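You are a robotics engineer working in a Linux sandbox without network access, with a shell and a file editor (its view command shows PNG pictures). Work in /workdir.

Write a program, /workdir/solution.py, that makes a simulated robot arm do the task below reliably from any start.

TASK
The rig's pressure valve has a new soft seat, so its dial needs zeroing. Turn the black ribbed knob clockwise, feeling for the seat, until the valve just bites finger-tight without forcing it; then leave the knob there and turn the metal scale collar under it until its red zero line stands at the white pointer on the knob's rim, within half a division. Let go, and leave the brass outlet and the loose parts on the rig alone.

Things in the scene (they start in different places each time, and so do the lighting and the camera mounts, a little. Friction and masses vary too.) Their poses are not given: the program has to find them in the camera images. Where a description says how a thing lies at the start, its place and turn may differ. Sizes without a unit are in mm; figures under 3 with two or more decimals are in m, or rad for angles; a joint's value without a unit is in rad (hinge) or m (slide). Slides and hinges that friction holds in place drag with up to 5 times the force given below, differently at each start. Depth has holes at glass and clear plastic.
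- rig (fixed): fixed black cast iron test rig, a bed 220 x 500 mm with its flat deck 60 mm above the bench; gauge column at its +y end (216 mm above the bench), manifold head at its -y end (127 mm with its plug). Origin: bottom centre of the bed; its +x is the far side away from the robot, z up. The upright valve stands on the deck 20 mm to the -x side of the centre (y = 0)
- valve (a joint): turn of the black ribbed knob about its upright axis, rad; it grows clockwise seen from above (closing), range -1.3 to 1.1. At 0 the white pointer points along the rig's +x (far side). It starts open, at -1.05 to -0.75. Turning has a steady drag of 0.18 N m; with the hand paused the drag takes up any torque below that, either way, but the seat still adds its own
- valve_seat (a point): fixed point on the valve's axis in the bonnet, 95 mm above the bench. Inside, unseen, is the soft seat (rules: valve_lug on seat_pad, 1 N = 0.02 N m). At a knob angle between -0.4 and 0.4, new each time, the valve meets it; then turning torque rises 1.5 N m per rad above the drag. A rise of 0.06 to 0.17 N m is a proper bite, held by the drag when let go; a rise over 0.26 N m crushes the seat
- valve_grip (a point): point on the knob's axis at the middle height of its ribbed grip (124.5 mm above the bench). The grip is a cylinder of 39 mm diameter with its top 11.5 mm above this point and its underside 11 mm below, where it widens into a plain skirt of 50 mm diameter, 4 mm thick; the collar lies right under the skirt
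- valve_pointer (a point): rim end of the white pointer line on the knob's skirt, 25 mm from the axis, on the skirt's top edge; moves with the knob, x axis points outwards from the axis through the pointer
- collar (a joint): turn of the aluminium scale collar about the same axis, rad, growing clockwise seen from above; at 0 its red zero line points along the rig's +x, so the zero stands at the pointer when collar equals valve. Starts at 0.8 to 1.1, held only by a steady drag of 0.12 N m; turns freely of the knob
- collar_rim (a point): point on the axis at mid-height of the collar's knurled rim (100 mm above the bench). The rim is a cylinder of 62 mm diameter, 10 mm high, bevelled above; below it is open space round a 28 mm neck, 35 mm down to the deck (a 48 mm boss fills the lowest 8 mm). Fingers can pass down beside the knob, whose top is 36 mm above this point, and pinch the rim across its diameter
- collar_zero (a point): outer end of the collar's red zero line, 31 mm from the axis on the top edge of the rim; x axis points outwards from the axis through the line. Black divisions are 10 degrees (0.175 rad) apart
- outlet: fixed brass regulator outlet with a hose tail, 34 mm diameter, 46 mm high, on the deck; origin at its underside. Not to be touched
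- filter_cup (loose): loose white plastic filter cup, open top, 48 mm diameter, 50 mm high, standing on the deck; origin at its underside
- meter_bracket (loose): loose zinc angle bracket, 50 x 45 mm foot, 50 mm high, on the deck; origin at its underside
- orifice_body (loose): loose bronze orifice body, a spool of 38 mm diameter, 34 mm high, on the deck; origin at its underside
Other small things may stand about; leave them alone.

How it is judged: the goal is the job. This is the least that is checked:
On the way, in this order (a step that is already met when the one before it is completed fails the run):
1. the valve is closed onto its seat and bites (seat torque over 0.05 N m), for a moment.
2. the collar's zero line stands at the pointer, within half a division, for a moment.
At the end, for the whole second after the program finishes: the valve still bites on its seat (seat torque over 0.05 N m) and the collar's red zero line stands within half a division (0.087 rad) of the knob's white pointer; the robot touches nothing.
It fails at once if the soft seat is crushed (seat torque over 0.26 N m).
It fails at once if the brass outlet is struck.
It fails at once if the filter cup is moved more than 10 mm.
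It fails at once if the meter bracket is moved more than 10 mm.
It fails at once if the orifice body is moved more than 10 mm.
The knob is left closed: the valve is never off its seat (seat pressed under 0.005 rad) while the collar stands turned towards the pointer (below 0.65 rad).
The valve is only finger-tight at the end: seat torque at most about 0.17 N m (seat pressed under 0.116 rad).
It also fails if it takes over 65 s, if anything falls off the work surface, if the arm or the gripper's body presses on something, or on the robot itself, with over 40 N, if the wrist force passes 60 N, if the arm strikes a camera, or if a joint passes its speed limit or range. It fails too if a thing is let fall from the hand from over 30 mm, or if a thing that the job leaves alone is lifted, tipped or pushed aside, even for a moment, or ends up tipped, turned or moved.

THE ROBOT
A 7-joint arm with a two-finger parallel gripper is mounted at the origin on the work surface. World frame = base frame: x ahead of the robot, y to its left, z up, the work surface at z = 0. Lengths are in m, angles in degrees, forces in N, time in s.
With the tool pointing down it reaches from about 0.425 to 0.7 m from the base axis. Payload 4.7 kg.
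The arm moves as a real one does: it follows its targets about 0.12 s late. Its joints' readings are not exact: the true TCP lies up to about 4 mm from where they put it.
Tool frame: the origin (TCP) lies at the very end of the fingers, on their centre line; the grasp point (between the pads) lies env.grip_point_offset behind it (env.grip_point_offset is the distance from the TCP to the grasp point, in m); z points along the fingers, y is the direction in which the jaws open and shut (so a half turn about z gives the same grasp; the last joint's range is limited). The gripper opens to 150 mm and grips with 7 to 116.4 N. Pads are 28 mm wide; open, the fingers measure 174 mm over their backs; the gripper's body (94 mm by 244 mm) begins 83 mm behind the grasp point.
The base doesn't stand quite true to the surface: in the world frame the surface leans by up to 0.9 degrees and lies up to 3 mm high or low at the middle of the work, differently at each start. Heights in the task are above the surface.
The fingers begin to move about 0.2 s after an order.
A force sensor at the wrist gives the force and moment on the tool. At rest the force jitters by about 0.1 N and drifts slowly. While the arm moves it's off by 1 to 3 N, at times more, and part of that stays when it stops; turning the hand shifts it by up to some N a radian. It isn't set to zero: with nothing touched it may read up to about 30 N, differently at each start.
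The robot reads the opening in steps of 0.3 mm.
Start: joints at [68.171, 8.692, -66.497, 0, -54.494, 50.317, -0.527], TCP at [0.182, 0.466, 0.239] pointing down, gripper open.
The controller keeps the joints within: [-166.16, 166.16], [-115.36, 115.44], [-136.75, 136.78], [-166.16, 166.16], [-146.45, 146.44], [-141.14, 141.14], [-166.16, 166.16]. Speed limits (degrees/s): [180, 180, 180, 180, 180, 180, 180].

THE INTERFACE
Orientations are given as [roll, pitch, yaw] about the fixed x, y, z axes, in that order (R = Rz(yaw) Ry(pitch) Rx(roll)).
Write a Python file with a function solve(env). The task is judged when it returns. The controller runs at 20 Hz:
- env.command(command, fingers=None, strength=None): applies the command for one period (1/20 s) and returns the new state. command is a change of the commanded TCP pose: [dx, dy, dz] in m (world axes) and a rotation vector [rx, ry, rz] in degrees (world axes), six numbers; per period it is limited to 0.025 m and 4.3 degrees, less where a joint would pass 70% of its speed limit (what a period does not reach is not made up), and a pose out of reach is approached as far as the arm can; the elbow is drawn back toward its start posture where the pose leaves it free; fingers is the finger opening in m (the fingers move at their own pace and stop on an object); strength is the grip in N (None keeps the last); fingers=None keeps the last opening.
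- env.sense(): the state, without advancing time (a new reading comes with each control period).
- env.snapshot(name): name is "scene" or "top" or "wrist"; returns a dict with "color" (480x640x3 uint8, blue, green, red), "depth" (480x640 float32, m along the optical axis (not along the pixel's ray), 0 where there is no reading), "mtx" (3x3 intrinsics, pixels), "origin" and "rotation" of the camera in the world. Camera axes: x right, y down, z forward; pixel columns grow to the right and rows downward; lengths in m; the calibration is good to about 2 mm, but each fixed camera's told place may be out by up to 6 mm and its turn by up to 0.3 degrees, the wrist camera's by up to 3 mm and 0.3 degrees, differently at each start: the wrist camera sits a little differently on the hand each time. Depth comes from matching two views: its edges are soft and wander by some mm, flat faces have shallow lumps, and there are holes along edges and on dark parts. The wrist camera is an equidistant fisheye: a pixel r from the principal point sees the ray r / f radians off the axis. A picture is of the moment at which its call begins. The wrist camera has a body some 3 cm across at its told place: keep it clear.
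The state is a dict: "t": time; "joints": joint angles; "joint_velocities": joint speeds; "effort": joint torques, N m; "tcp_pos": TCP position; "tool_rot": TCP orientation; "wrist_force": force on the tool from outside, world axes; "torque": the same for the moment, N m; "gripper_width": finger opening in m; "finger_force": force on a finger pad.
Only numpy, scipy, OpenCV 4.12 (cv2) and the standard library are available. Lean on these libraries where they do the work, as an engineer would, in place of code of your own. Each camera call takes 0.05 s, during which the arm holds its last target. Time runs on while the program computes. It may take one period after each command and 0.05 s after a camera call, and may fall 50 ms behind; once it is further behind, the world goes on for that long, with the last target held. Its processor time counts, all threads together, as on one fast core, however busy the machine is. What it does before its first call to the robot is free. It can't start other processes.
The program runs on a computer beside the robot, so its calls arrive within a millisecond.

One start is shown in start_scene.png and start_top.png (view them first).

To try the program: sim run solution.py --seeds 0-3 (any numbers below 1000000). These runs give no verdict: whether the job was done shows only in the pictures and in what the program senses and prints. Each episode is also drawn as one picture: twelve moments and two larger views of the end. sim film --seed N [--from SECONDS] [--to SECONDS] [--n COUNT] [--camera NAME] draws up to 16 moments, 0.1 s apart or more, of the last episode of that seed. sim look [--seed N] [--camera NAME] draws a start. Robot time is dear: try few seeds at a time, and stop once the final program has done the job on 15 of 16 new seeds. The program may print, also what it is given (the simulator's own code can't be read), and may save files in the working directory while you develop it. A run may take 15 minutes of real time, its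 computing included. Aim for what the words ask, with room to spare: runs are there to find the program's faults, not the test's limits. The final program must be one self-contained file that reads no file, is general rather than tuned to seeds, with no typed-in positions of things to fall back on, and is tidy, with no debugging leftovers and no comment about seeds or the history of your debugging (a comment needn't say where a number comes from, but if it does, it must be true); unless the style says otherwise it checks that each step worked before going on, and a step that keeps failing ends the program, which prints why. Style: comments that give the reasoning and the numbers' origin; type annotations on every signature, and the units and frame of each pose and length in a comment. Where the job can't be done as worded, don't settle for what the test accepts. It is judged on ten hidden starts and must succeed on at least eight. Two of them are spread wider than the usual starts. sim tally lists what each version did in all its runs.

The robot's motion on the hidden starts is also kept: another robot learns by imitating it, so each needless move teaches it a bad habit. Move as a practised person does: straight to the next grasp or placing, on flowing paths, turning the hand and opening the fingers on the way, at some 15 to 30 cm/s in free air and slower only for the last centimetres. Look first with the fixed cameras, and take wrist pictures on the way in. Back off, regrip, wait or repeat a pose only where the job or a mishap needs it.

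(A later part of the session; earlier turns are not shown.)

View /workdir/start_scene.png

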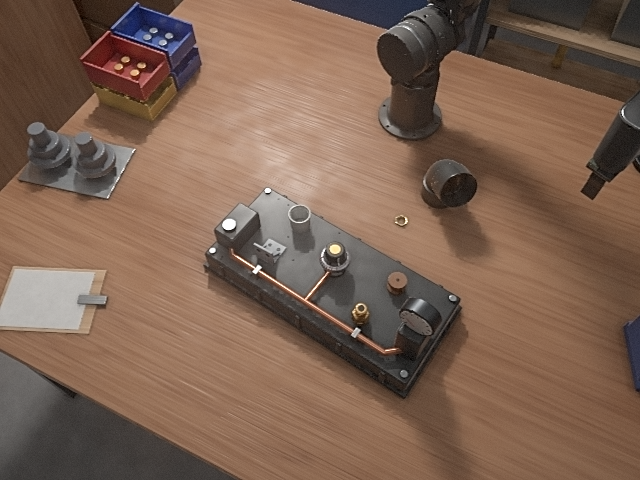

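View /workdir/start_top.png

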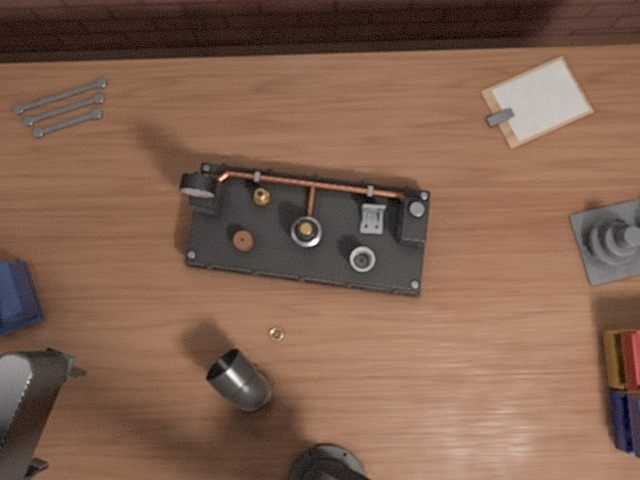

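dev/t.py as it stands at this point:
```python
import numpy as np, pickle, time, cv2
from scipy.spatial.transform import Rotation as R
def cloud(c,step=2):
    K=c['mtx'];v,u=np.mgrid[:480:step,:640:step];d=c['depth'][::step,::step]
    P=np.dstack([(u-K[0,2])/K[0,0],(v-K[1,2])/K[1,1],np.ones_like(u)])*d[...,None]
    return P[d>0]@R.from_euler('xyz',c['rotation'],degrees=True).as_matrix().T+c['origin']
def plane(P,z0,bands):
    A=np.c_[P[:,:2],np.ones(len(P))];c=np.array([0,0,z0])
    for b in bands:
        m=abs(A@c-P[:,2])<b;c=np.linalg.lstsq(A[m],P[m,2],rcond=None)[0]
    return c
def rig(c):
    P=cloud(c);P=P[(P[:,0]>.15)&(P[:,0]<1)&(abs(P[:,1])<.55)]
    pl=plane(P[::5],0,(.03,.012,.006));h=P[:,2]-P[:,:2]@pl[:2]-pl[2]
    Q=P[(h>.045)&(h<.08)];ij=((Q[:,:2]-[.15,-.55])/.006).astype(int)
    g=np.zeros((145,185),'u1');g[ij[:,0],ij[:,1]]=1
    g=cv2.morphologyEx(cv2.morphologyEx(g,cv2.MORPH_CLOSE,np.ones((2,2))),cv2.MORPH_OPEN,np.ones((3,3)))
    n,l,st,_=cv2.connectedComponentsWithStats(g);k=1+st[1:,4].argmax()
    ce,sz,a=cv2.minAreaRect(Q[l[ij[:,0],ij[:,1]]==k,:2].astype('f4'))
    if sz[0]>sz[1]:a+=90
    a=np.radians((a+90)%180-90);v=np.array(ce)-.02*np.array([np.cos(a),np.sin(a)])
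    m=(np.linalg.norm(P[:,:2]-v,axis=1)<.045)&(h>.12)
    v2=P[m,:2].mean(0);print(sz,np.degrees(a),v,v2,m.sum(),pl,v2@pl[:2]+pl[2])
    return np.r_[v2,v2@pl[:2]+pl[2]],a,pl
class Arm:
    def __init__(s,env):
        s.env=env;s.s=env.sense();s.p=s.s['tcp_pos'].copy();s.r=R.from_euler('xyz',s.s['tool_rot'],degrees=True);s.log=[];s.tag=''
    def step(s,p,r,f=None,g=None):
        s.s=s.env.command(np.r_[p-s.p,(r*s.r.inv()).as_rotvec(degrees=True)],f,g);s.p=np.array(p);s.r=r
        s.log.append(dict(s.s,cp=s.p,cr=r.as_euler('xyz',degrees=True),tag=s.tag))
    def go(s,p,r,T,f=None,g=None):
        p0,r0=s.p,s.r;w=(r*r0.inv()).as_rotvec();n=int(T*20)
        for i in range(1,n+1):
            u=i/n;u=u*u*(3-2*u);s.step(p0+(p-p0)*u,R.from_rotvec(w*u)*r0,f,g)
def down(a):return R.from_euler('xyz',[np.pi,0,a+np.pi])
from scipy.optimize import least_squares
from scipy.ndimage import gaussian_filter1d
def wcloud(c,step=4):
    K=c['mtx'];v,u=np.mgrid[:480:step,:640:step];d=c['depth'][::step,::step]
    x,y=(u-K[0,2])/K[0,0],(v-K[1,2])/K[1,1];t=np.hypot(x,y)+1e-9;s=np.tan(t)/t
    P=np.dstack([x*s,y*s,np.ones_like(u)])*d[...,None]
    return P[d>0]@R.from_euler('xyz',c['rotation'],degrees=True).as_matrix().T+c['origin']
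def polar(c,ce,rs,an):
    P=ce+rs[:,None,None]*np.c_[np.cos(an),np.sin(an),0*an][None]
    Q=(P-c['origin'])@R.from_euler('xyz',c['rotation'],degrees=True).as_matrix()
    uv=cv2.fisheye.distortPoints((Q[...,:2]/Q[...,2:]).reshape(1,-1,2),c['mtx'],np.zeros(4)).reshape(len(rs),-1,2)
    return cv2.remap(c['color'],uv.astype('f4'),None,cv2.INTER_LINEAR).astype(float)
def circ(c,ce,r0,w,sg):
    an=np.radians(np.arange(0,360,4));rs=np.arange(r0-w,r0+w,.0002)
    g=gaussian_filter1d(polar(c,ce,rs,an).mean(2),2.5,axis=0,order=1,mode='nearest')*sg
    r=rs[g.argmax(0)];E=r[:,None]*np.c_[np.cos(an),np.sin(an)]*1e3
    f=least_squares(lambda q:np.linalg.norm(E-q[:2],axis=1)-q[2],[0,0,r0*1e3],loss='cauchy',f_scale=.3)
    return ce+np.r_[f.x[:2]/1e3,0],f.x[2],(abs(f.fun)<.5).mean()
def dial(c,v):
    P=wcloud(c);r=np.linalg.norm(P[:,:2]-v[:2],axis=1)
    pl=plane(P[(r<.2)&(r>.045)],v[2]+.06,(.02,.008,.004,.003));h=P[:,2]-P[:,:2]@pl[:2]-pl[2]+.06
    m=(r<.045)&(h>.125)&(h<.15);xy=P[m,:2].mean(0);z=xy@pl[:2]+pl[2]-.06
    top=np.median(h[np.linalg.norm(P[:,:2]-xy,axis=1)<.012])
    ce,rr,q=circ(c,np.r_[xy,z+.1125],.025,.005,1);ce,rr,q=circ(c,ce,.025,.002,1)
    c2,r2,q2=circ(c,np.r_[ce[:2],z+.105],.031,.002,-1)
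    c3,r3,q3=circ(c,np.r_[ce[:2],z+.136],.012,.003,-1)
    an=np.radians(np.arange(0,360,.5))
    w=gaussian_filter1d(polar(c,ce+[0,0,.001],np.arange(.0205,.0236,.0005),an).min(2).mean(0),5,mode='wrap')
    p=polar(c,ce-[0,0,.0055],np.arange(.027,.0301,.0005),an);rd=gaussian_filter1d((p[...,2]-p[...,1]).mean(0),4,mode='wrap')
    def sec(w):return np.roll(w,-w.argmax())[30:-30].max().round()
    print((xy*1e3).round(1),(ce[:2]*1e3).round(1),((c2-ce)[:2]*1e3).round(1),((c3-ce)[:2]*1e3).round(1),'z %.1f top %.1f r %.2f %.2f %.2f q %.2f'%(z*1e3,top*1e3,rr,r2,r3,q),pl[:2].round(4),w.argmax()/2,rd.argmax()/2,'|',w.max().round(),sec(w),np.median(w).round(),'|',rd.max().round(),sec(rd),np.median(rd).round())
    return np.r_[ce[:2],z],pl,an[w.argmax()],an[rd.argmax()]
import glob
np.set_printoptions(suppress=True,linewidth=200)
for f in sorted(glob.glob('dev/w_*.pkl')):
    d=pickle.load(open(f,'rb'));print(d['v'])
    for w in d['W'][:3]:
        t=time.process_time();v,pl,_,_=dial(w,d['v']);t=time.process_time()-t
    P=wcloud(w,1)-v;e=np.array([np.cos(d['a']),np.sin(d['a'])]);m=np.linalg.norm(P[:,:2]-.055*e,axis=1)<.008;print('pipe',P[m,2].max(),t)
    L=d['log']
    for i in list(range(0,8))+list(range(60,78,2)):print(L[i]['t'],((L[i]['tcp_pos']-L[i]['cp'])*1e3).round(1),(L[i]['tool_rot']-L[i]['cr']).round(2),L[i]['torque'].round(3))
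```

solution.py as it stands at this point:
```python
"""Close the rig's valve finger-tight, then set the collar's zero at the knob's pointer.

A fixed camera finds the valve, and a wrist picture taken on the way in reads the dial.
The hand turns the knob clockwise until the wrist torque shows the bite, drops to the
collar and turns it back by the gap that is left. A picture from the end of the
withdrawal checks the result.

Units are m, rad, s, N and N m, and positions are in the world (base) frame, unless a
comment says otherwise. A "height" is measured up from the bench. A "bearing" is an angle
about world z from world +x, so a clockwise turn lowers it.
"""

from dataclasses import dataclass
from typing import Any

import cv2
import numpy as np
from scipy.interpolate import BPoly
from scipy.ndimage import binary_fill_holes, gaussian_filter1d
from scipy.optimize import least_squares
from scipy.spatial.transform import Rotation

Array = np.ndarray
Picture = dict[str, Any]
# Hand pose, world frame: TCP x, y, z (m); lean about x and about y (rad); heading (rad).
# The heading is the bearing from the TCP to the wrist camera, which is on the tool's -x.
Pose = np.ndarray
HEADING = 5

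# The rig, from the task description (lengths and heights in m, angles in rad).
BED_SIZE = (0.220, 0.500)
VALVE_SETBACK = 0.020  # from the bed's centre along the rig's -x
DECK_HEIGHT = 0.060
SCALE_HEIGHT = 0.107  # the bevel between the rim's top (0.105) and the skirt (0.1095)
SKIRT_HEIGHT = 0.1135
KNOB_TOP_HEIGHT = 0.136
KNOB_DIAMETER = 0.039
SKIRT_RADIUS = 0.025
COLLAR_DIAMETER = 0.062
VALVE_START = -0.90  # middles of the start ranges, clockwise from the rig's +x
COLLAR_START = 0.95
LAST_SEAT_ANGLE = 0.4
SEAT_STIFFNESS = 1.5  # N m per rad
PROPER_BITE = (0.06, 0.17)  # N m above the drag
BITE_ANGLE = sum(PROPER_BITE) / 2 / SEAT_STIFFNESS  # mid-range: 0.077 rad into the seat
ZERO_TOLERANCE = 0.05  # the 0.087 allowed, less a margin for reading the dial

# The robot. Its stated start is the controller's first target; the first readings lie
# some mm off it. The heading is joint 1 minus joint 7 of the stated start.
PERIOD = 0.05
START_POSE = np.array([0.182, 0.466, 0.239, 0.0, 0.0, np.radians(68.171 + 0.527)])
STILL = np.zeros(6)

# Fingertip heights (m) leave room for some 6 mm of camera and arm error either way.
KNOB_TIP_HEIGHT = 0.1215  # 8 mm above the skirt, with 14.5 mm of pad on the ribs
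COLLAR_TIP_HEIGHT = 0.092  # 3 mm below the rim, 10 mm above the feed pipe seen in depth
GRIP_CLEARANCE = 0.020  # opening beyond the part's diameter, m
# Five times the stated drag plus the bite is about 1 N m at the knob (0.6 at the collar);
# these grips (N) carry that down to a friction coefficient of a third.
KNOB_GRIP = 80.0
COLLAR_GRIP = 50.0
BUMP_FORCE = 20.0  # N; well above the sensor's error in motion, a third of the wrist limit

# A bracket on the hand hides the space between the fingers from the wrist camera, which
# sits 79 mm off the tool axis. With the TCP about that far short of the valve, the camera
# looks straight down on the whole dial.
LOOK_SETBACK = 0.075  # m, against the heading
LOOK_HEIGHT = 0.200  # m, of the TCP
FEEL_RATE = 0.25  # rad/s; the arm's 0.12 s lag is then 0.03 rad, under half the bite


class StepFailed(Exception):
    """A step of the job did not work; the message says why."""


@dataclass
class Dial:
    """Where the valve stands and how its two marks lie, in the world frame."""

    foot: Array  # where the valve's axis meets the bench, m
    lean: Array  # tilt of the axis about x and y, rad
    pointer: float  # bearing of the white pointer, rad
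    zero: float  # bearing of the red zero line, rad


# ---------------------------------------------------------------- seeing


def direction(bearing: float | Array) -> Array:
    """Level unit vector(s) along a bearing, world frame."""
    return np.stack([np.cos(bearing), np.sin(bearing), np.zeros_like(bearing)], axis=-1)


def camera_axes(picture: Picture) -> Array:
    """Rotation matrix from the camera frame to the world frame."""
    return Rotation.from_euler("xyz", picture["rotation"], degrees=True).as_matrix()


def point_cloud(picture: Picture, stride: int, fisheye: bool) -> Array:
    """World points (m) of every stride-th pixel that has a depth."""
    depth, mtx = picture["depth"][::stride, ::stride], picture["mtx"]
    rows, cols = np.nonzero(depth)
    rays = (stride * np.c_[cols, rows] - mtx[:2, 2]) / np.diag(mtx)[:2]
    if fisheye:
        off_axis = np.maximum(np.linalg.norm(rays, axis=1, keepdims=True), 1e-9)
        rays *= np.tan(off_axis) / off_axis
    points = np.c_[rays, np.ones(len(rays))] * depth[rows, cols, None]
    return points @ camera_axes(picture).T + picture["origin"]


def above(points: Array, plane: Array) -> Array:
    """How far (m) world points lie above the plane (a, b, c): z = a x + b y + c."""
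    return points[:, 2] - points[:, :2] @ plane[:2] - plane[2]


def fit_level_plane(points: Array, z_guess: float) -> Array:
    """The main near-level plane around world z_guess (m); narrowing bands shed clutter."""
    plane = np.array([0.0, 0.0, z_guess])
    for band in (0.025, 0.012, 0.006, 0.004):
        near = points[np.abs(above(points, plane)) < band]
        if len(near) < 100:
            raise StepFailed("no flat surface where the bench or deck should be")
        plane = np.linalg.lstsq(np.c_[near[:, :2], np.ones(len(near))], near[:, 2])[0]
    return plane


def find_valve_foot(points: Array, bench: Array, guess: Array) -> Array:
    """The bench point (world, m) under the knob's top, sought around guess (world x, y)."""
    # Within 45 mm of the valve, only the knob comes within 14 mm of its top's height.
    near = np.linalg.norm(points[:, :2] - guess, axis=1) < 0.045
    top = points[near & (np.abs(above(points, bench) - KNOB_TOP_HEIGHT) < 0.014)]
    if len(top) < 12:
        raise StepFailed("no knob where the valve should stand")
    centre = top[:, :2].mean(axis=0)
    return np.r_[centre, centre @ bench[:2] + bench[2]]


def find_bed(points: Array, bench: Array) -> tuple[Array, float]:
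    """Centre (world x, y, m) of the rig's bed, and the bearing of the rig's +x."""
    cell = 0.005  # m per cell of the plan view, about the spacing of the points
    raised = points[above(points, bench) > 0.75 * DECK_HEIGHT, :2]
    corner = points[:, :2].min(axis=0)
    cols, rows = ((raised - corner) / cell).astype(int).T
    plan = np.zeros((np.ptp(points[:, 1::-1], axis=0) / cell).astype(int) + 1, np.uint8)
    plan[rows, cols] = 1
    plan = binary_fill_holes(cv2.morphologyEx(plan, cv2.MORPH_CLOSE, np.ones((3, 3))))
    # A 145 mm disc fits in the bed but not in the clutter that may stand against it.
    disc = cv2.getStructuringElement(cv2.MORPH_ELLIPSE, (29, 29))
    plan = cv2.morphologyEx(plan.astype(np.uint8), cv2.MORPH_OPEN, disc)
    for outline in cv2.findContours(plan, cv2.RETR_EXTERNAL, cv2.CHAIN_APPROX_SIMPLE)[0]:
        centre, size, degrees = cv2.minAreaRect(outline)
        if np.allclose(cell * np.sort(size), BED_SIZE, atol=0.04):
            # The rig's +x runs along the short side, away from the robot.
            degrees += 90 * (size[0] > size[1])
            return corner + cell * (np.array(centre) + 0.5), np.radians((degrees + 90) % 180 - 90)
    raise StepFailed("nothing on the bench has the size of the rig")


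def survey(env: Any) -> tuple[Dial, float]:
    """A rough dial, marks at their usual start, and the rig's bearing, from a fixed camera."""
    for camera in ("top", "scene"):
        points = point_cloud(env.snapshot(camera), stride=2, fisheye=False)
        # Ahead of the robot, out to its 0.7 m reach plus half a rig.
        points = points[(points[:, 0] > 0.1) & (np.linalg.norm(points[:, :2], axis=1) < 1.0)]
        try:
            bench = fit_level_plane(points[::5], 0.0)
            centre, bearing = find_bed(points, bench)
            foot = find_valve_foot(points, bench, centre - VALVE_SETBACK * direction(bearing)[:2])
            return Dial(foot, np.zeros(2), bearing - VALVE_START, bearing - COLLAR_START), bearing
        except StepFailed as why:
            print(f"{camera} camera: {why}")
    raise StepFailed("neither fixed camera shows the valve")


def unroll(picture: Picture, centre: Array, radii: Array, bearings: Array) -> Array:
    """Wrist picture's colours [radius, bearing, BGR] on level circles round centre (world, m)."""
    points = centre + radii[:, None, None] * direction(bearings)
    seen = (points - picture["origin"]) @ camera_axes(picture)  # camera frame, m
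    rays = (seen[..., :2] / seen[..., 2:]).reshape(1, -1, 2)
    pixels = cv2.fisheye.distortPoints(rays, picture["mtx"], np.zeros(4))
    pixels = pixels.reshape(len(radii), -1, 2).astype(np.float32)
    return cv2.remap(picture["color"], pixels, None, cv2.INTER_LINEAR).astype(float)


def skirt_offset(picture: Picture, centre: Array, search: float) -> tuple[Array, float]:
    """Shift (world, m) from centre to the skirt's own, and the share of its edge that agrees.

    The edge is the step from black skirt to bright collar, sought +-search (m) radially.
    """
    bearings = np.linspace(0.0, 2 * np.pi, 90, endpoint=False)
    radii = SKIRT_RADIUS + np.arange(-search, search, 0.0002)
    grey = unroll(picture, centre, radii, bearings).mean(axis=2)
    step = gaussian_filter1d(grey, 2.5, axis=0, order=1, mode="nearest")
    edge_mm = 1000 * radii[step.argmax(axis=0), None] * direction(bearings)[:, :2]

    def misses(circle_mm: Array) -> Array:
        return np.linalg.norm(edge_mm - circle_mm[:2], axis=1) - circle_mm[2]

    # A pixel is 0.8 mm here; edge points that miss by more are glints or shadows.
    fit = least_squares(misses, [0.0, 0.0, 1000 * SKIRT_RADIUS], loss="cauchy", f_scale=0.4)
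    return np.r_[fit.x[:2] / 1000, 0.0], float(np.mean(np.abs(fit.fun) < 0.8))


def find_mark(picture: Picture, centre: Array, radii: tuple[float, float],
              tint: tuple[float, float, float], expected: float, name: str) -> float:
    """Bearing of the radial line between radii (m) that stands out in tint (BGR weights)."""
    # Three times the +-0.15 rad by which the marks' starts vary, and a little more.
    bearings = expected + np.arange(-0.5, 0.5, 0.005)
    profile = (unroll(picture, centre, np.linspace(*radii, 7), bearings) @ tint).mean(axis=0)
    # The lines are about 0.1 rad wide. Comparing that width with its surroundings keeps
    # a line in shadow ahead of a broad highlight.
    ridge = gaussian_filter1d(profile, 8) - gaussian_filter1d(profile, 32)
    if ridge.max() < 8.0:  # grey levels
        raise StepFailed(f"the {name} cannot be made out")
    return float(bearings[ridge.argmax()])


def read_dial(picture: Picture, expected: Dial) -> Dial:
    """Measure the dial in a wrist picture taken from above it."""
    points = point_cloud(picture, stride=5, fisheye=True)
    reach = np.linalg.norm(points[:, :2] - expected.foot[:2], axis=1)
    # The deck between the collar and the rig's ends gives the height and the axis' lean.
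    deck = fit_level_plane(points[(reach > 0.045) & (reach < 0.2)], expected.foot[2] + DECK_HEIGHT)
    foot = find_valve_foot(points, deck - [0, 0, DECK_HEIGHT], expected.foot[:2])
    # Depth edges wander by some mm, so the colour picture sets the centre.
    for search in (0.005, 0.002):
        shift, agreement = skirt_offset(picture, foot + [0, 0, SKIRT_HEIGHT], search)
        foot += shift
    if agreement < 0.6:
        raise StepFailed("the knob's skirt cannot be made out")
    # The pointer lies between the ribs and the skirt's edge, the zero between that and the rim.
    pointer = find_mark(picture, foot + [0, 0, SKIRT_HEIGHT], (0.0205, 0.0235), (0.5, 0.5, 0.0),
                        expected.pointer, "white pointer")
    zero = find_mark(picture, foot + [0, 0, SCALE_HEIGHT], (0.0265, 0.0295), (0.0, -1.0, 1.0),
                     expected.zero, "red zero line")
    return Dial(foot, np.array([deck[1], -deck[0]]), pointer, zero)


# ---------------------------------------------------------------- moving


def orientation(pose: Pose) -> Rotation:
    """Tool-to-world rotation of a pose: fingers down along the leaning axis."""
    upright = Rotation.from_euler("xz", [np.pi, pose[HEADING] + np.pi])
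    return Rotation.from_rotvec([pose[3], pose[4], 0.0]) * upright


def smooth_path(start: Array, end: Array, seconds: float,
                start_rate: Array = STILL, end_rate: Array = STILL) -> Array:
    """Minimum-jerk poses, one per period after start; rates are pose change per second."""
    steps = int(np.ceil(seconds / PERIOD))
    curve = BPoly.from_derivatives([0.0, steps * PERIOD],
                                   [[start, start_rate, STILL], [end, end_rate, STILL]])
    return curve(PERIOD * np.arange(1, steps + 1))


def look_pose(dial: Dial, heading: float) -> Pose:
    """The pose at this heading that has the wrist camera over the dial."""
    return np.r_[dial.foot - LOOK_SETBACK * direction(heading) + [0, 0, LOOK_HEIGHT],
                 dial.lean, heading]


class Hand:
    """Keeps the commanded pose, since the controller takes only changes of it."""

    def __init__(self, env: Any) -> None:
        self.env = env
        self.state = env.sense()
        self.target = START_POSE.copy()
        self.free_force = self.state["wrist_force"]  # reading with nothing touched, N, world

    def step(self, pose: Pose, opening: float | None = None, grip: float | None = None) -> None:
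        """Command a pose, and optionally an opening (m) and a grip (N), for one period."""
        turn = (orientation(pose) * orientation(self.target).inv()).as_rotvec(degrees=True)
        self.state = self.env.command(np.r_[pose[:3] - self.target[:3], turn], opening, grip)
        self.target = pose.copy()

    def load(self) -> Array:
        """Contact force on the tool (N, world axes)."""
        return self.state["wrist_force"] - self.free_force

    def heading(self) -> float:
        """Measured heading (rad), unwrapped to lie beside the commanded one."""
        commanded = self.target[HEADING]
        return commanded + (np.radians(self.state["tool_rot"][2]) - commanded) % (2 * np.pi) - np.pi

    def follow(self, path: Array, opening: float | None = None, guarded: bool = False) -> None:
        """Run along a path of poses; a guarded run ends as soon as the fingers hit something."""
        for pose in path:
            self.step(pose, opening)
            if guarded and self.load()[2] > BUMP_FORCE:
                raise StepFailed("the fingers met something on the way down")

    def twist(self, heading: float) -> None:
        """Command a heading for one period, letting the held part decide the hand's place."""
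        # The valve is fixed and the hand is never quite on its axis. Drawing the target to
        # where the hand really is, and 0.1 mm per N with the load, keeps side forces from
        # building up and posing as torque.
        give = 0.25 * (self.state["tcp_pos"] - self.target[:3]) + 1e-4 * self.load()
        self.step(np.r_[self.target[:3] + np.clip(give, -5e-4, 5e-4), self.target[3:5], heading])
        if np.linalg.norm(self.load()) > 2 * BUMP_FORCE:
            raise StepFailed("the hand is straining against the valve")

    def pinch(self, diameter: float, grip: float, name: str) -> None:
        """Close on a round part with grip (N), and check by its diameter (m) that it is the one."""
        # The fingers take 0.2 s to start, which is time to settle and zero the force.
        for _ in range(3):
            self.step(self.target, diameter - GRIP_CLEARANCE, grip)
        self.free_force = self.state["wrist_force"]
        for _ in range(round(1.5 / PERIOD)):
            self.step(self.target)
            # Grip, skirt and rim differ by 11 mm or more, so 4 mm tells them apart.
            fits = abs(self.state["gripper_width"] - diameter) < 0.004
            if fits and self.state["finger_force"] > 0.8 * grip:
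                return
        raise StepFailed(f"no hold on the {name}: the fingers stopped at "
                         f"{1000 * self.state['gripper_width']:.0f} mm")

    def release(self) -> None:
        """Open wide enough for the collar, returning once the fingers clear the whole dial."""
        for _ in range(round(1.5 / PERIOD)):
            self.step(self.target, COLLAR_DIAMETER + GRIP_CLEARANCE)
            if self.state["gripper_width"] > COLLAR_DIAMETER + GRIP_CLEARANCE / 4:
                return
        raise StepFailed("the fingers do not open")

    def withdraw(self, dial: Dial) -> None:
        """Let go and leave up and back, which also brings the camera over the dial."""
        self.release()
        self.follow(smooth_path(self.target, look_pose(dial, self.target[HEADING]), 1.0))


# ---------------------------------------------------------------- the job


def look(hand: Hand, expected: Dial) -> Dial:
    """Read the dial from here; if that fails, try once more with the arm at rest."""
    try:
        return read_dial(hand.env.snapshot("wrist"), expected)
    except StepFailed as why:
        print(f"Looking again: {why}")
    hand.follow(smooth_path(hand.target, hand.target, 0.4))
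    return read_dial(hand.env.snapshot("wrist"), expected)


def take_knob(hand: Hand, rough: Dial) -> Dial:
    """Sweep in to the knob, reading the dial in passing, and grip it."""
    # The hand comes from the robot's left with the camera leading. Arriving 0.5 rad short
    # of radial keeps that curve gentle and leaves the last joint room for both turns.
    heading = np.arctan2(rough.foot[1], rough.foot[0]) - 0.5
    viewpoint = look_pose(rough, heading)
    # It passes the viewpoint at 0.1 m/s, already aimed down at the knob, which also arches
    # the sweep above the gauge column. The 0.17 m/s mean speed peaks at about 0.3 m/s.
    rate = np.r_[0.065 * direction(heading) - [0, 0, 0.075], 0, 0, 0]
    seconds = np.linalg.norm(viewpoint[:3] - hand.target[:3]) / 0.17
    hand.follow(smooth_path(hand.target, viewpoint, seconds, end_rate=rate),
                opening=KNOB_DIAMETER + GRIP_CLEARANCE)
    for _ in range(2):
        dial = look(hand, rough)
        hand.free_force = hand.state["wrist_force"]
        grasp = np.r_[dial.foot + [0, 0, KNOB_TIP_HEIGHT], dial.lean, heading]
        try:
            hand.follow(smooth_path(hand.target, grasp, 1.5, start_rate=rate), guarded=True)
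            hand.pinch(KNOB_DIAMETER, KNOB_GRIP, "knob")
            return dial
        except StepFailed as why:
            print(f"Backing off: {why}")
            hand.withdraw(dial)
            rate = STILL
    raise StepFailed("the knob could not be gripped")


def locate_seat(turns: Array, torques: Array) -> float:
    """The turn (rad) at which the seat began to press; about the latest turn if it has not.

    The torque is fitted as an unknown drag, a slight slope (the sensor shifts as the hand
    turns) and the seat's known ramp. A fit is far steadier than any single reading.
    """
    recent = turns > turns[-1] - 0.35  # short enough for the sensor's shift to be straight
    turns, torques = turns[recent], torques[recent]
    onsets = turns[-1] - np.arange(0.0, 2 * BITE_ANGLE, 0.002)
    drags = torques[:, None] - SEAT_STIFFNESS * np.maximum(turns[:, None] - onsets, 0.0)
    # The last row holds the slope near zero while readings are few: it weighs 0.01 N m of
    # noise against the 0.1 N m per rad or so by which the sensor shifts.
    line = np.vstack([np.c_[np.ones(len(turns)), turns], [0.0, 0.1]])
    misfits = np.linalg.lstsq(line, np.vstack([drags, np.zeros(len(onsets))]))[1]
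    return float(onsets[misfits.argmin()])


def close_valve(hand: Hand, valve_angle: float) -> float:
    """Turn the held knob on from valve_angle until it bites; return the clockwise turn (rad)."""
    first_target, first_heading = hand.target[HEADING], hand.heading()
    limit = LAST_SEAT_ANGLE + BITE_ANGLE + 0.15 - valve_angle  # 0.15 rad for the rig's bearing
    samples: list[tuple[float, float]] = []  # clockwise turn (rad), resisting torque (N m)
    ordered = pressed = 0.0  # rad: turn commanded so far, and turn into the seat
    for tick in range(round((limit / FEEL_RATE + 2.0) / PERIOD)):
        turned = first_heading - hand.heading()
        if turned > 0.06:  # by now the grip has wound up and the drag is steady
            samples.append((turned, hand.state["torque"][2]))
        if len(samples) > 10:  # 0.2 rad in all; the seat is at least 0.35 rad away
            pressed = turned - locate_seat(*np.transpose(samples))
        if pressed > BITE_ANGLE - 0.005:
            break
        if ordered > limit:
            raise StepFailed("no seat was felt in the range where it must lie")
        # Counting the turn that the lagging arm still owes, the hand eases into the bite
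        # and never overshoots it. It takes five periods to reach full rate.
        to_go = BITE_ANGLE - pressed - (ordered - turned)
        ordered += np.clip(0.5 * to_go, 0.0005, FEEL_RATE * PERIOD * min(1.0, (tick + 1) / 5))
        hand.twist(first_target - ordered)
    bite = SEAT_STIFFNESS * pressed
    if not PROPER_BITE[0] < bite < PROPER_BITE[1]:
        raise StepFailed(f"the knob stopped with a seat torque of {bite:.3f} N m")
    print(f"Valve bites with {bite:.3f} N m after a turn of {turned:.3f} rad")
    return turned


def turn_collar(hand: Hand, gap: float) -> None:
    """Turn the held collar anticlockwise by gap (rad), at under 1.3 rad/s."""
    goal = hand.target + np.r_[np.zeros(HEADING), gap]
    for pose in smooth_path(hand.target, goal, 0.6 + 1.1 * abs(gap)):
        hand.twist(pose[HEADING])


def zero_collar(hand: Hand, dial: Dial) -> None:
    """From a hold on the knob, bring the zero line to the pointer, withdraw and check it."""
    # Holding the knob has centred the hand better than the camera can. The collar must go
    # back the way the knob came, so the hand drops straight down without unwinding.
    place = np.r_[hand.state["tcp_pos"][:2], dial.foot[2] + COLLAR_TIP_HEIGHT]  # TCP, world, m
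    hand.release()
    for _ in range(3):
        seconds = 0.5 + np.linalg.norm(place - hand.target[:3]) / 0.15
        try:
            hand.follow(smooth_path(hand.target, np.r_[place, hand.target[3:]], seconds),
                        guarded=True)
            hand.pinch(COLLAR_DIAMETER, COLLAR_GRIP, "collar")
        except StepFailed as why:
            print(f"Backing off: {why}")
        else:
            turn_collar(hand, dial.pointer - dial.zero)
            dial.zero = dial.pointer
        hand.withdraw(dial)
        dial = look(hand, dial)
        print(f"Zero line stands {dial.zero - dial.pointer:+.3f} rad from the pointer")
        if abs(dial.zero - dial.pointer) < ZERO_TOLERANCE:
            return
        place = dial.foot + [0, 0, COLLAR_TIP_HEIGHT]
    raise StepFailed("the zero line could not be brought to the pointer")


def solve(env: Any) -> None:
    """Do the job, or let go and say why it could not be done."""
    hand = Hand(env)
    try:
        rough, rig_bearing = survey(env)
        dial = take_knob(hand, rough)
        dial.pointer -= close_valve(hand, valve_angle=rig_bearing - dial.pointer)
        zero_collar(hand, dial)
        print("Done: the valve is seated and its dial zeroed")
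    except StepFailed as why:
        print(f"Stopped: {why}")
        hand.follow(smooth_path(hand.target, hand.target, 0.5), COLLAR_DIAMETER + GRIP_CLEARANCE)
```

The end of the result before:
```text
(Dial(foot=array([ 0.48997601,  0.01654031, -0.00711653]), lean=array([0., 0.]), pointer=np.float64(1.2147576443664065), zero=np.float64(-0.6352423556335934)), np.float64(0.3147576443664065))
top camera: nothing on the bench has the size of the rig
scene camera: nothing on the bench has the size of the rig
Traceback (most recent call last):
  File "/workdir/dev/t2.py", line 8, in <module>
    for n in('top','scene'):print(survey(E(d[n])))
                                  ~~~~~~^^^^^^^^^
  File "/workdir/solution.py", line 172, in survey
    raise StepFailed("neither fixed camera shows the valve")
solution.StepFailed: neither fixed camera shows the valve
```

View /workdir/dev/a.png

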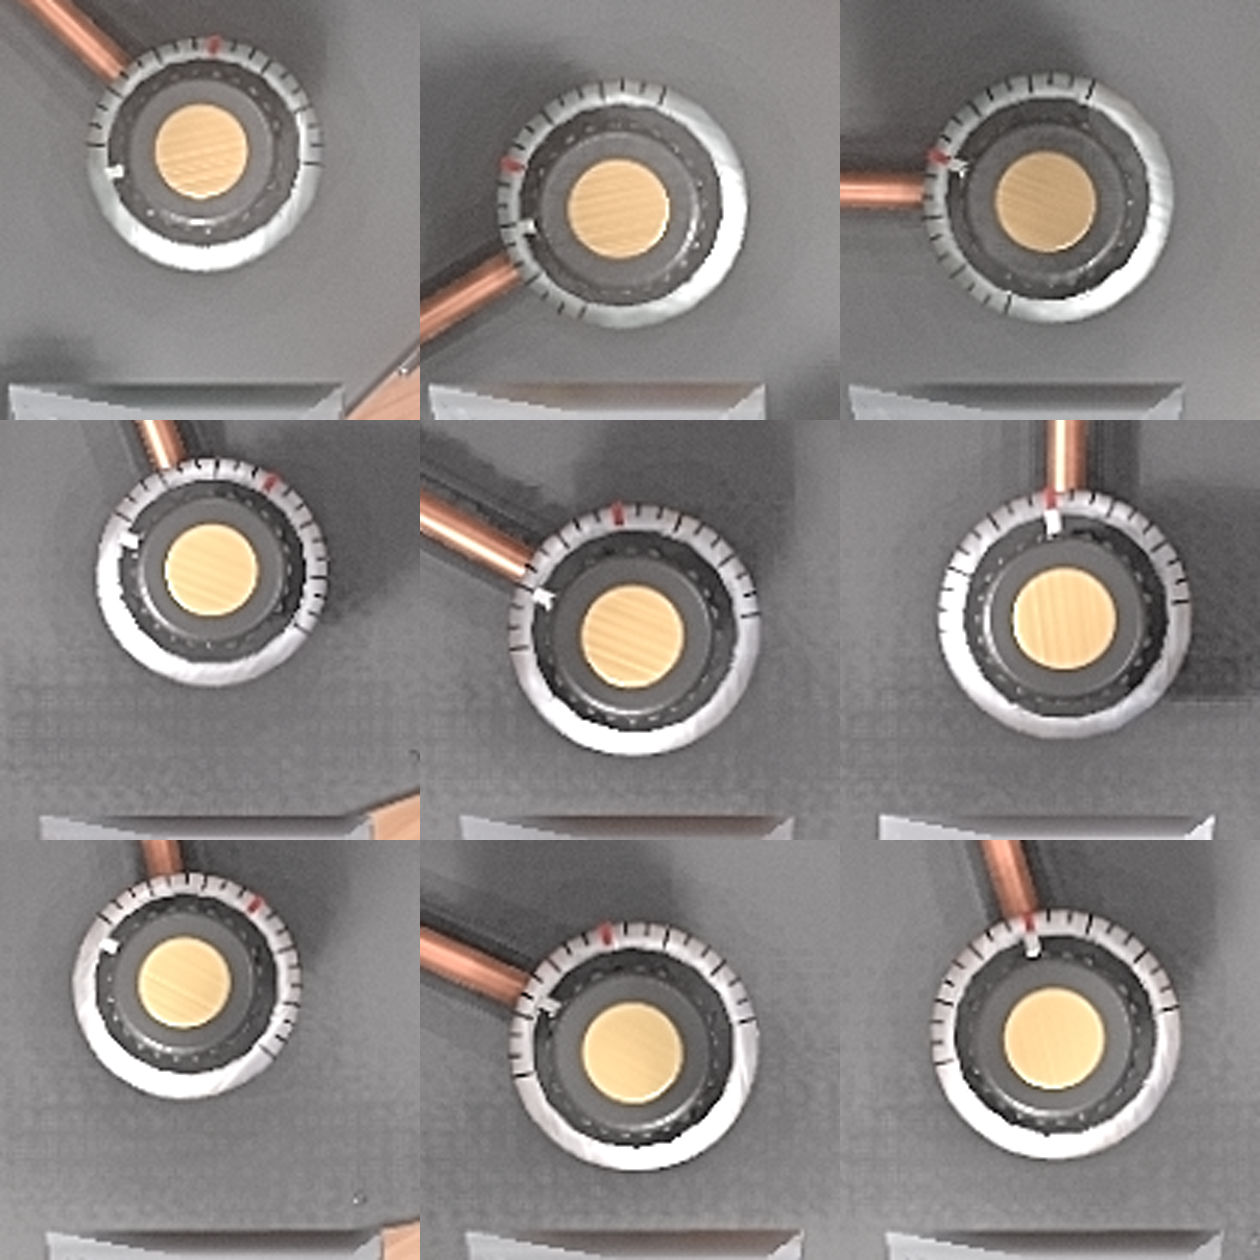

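```bash
cd /workdir; cat > dev/t3.py <<'E'
import sys,glob,pickle,time;sys.path.insert(0,'/workdir');sys.dont_write_bytecode=True
from solution import *
rows=[]
for n in('top','scene'):
  row=[]
  for f in sorted(glob.glob('dev/s_*.pkl')):
    d=pickle.load(open(f,'rb'));p=point_cloud(d[n],2,False);p=p[(p[:,0]>.1)&(np.linalg.norm(p[:,:2],axis=1)<1)];b=fit_level_plane(p[::5],0)
    r=p[above(p,b)>.045,:2];c,r=((r-[.1,-1])/.005).astype(int).T;g=np.zeros((400,180),'u1');g[r,c]=1
    h=binary_fill_holes(cv2.morphologyEx(g,cv2.MORPH_CLOSE,np.ones((3,3)))).astype('u1');o=cv2.morphologyEx(h,cv2.MORPH_OPEN,cv2.getStructuringElement(2,(29,29)))
    row.append(np.dstack([g,h,o])[110:290]*255)
  rows.append(np.hstack(row))
cv2.imwrite('dev/a.png',cv2.resize(np.vstack(rows),None,fx=2,fy=2,interpolation=0))
E
python3 dev/t3.py
```

View /workdir/dev/a.png

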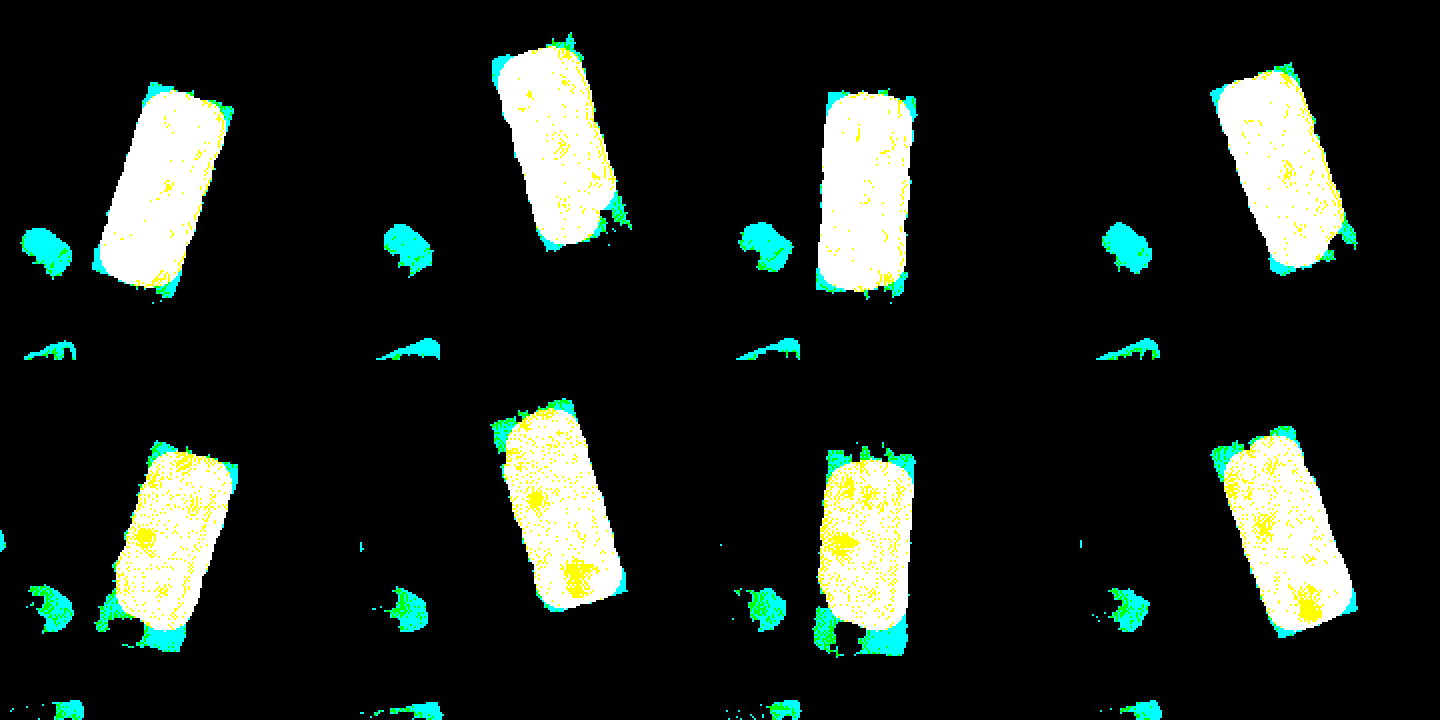

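```bash
cd /workdir; python3 - <<'E'
s=open('solution.py').read()
a=s.index('def survey(');b=s.index('def unroll(')
s=s[:a]+'''def survey(env: Any) -> tuple[Dial, float]:
    """A rough dial, marks at mid-range, and the rig's bearing, from the fixed cameras."""
    clouds, benches = [], []
    for picture in (env.snapshot("top"), env.snapshot("scene")):
        cloud = point_cloud(picture, stride=2, fisheye=False)
        # Ahead of the robot, out to its 0.7 m reach plus half a rig.
        clouds.append(cloud[(cloud[:, 0] > 0.1) & (np.linalg.norm(cloud[:, :2], axis=1) < 1.0)])
        benches.append(fit_level_plane(clouds[-1][::5], 0.0))
    # Each view fills in what the gauge hides from the other. They disagree in height by
    # up to a centimetre, so both are first set down on their mean bench.
    bench = np.mean(benches, axis=0)
    for cloud, own_bench in zip(clouds, benches):
        cloud[:, 2] = above(cloud, own_bench - bench)
    points = np.vstack(clouds)
    centre, bearing = find_bed(points, bench)
    foot = find_valve_foot(points, bench, centre - VALVE_SETBACK * direction(bearing)[:2])
    return Dial(foot, np.zeros(2), bearing - VALVE_START, bearing - COLLAR_START), bearing


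'''+s[b:]
open('solution.py','w').write(s)
E
cat > dev/t2.py <<'E'
import sys,glob,pickle,time;sys.path.insert(0,'/workdir');sys.dont_write_bytecode=True
from solution import *
class E:
    def __init__(s,p):s.p=p
    def snapshot(s,n):return s.p[n]
for f in sorted(glob.glob('dev/w_*.pkl')):
    d=pickle.load(open(f,'rb'));r=survey(E(d))[0];t=time.process_time();x=read_dial(d['W'][0],r);print(r,x,time.process_time()-t)
E
python3 dev/t2.py && cat solution.py dev/wrap.py > dev/run.py && sim run dev/run.py --seeds 1-3 && python3 dev/an.py 3
```

View /workdir/dev/a.png

```text
Dial(foot=array([ 0.4933819 ,  0.01608274, -0.00186666]), lean=array([0., 0.]), pointer=np.float64(1.2070457290607823), zero=np.float64(-0.6429542709392176)) Dial(foot=array([0.49001982, 0.01451208, 0.00242665]), lean=array([0.00344209, 0.00610175]), pointer=1.3070457290607829, zero=-0.5679542709392171) 0.017964617999999932
Dial(foot=array([ 0.57635258, -0.07948235,  0.00148385]), lean=array([0., 0.]), pointer=np.float64(0.6127185547845909), zero=np.float64(-1.237281445215409)) Dial(foot=array([ 0.57689841, -0.08204207, -0.00088512]), lean=array([ 0.01033535, -0.00980961]), pointer=0.5527185547845913, zero=-1.2072814452154086) 0.010788562999999973
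Dial(foot=array([ 0.59048711, -0.01771604,  0.00695472]), lean=array([0., 0.]), pointer=np.float64(0.5607074181695069), zero=np.float64(-1.289292581830493)) Dial(foot=array([ 0.59185362, -0.01452351,  0.00892961]), lean=array([ 0.01559866, -0.00794768]), pointer=0.5507074181695073, zero=-1.2292925818304925) 0.010994794000000141
seed 1: ran (15.8 s)
  peaks (forces smoothed over 0.04 s; joint_speed as a share of its limit): {'wrist_N': 6.99, 'joint_speed': 0.27}
  printed:
    Valve bites with 0.108 N m after a turn of 1.288 rad
    Zero line stands +0.005 rad from the pointer
    Done: the valve is seated and its dial zeroed
    id 26063 valve [0.49  0.016 0.123]
seed 2: ran (14.6 s)
  peaks (forces smoothed over 0.04 s; joint_speed as a share of its limit): {'wrist_N': 8.59, 'joint_speed': 0.35}
  printed:
    Valve bites with 0.108 N m after a turn of 0.695 rad
    Zero line stands -0.010 rad from the pointer
    Done: the valve is seated and its dial zeroed
    id 16322 valve [ 0.578 -0.079  0.12 ]
seed 3: ran (14.35 s)
  peaks (forces smoothed over 0.04 s; joint_speed as a share of its limit): {'wrist_N': 5.94, 'joint_speed': 0.34}
  printed:
    Valve bites with 0.108 N m after a turn of 0.802 rad
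    Zero line stands -0.025 rad from the pointer
    Done: the valve is seated and its dial zeroed
    id 12527 valve [0.444 0.038 0.121]
seed 1 drawn, picture: /workdir/pics/film_13_1.png
seed 2 drawn, picture: /workdir/pics/film_13_2.png
seed 3 drawn, picture: /workdir/pics/film_13_3.png
3 run
dev/r_12527.pkl pressed 0.113 rise 0.108 slope 0.96 drift -0.00 drag 0.22 rms 0.007 | F knob 3.8 collar 6.1 | gap 0.10 j7 0..75
dev/r_16322.pkl pressed 0.120 rise 0.102 slope 0.85 drift -0.04 drag 0.69 rms 0.007 | F knob 8.9 collar 6.4 | gap 0.10 j7 0..68
dev/r_26063.pkl pressed 0.090 rise 0.107 slope 1.19 drift -0.06 drag 0.18 rms 0.007 | F knob 7.0 collar 7.8 | gap 0.10 j7 0..102
```

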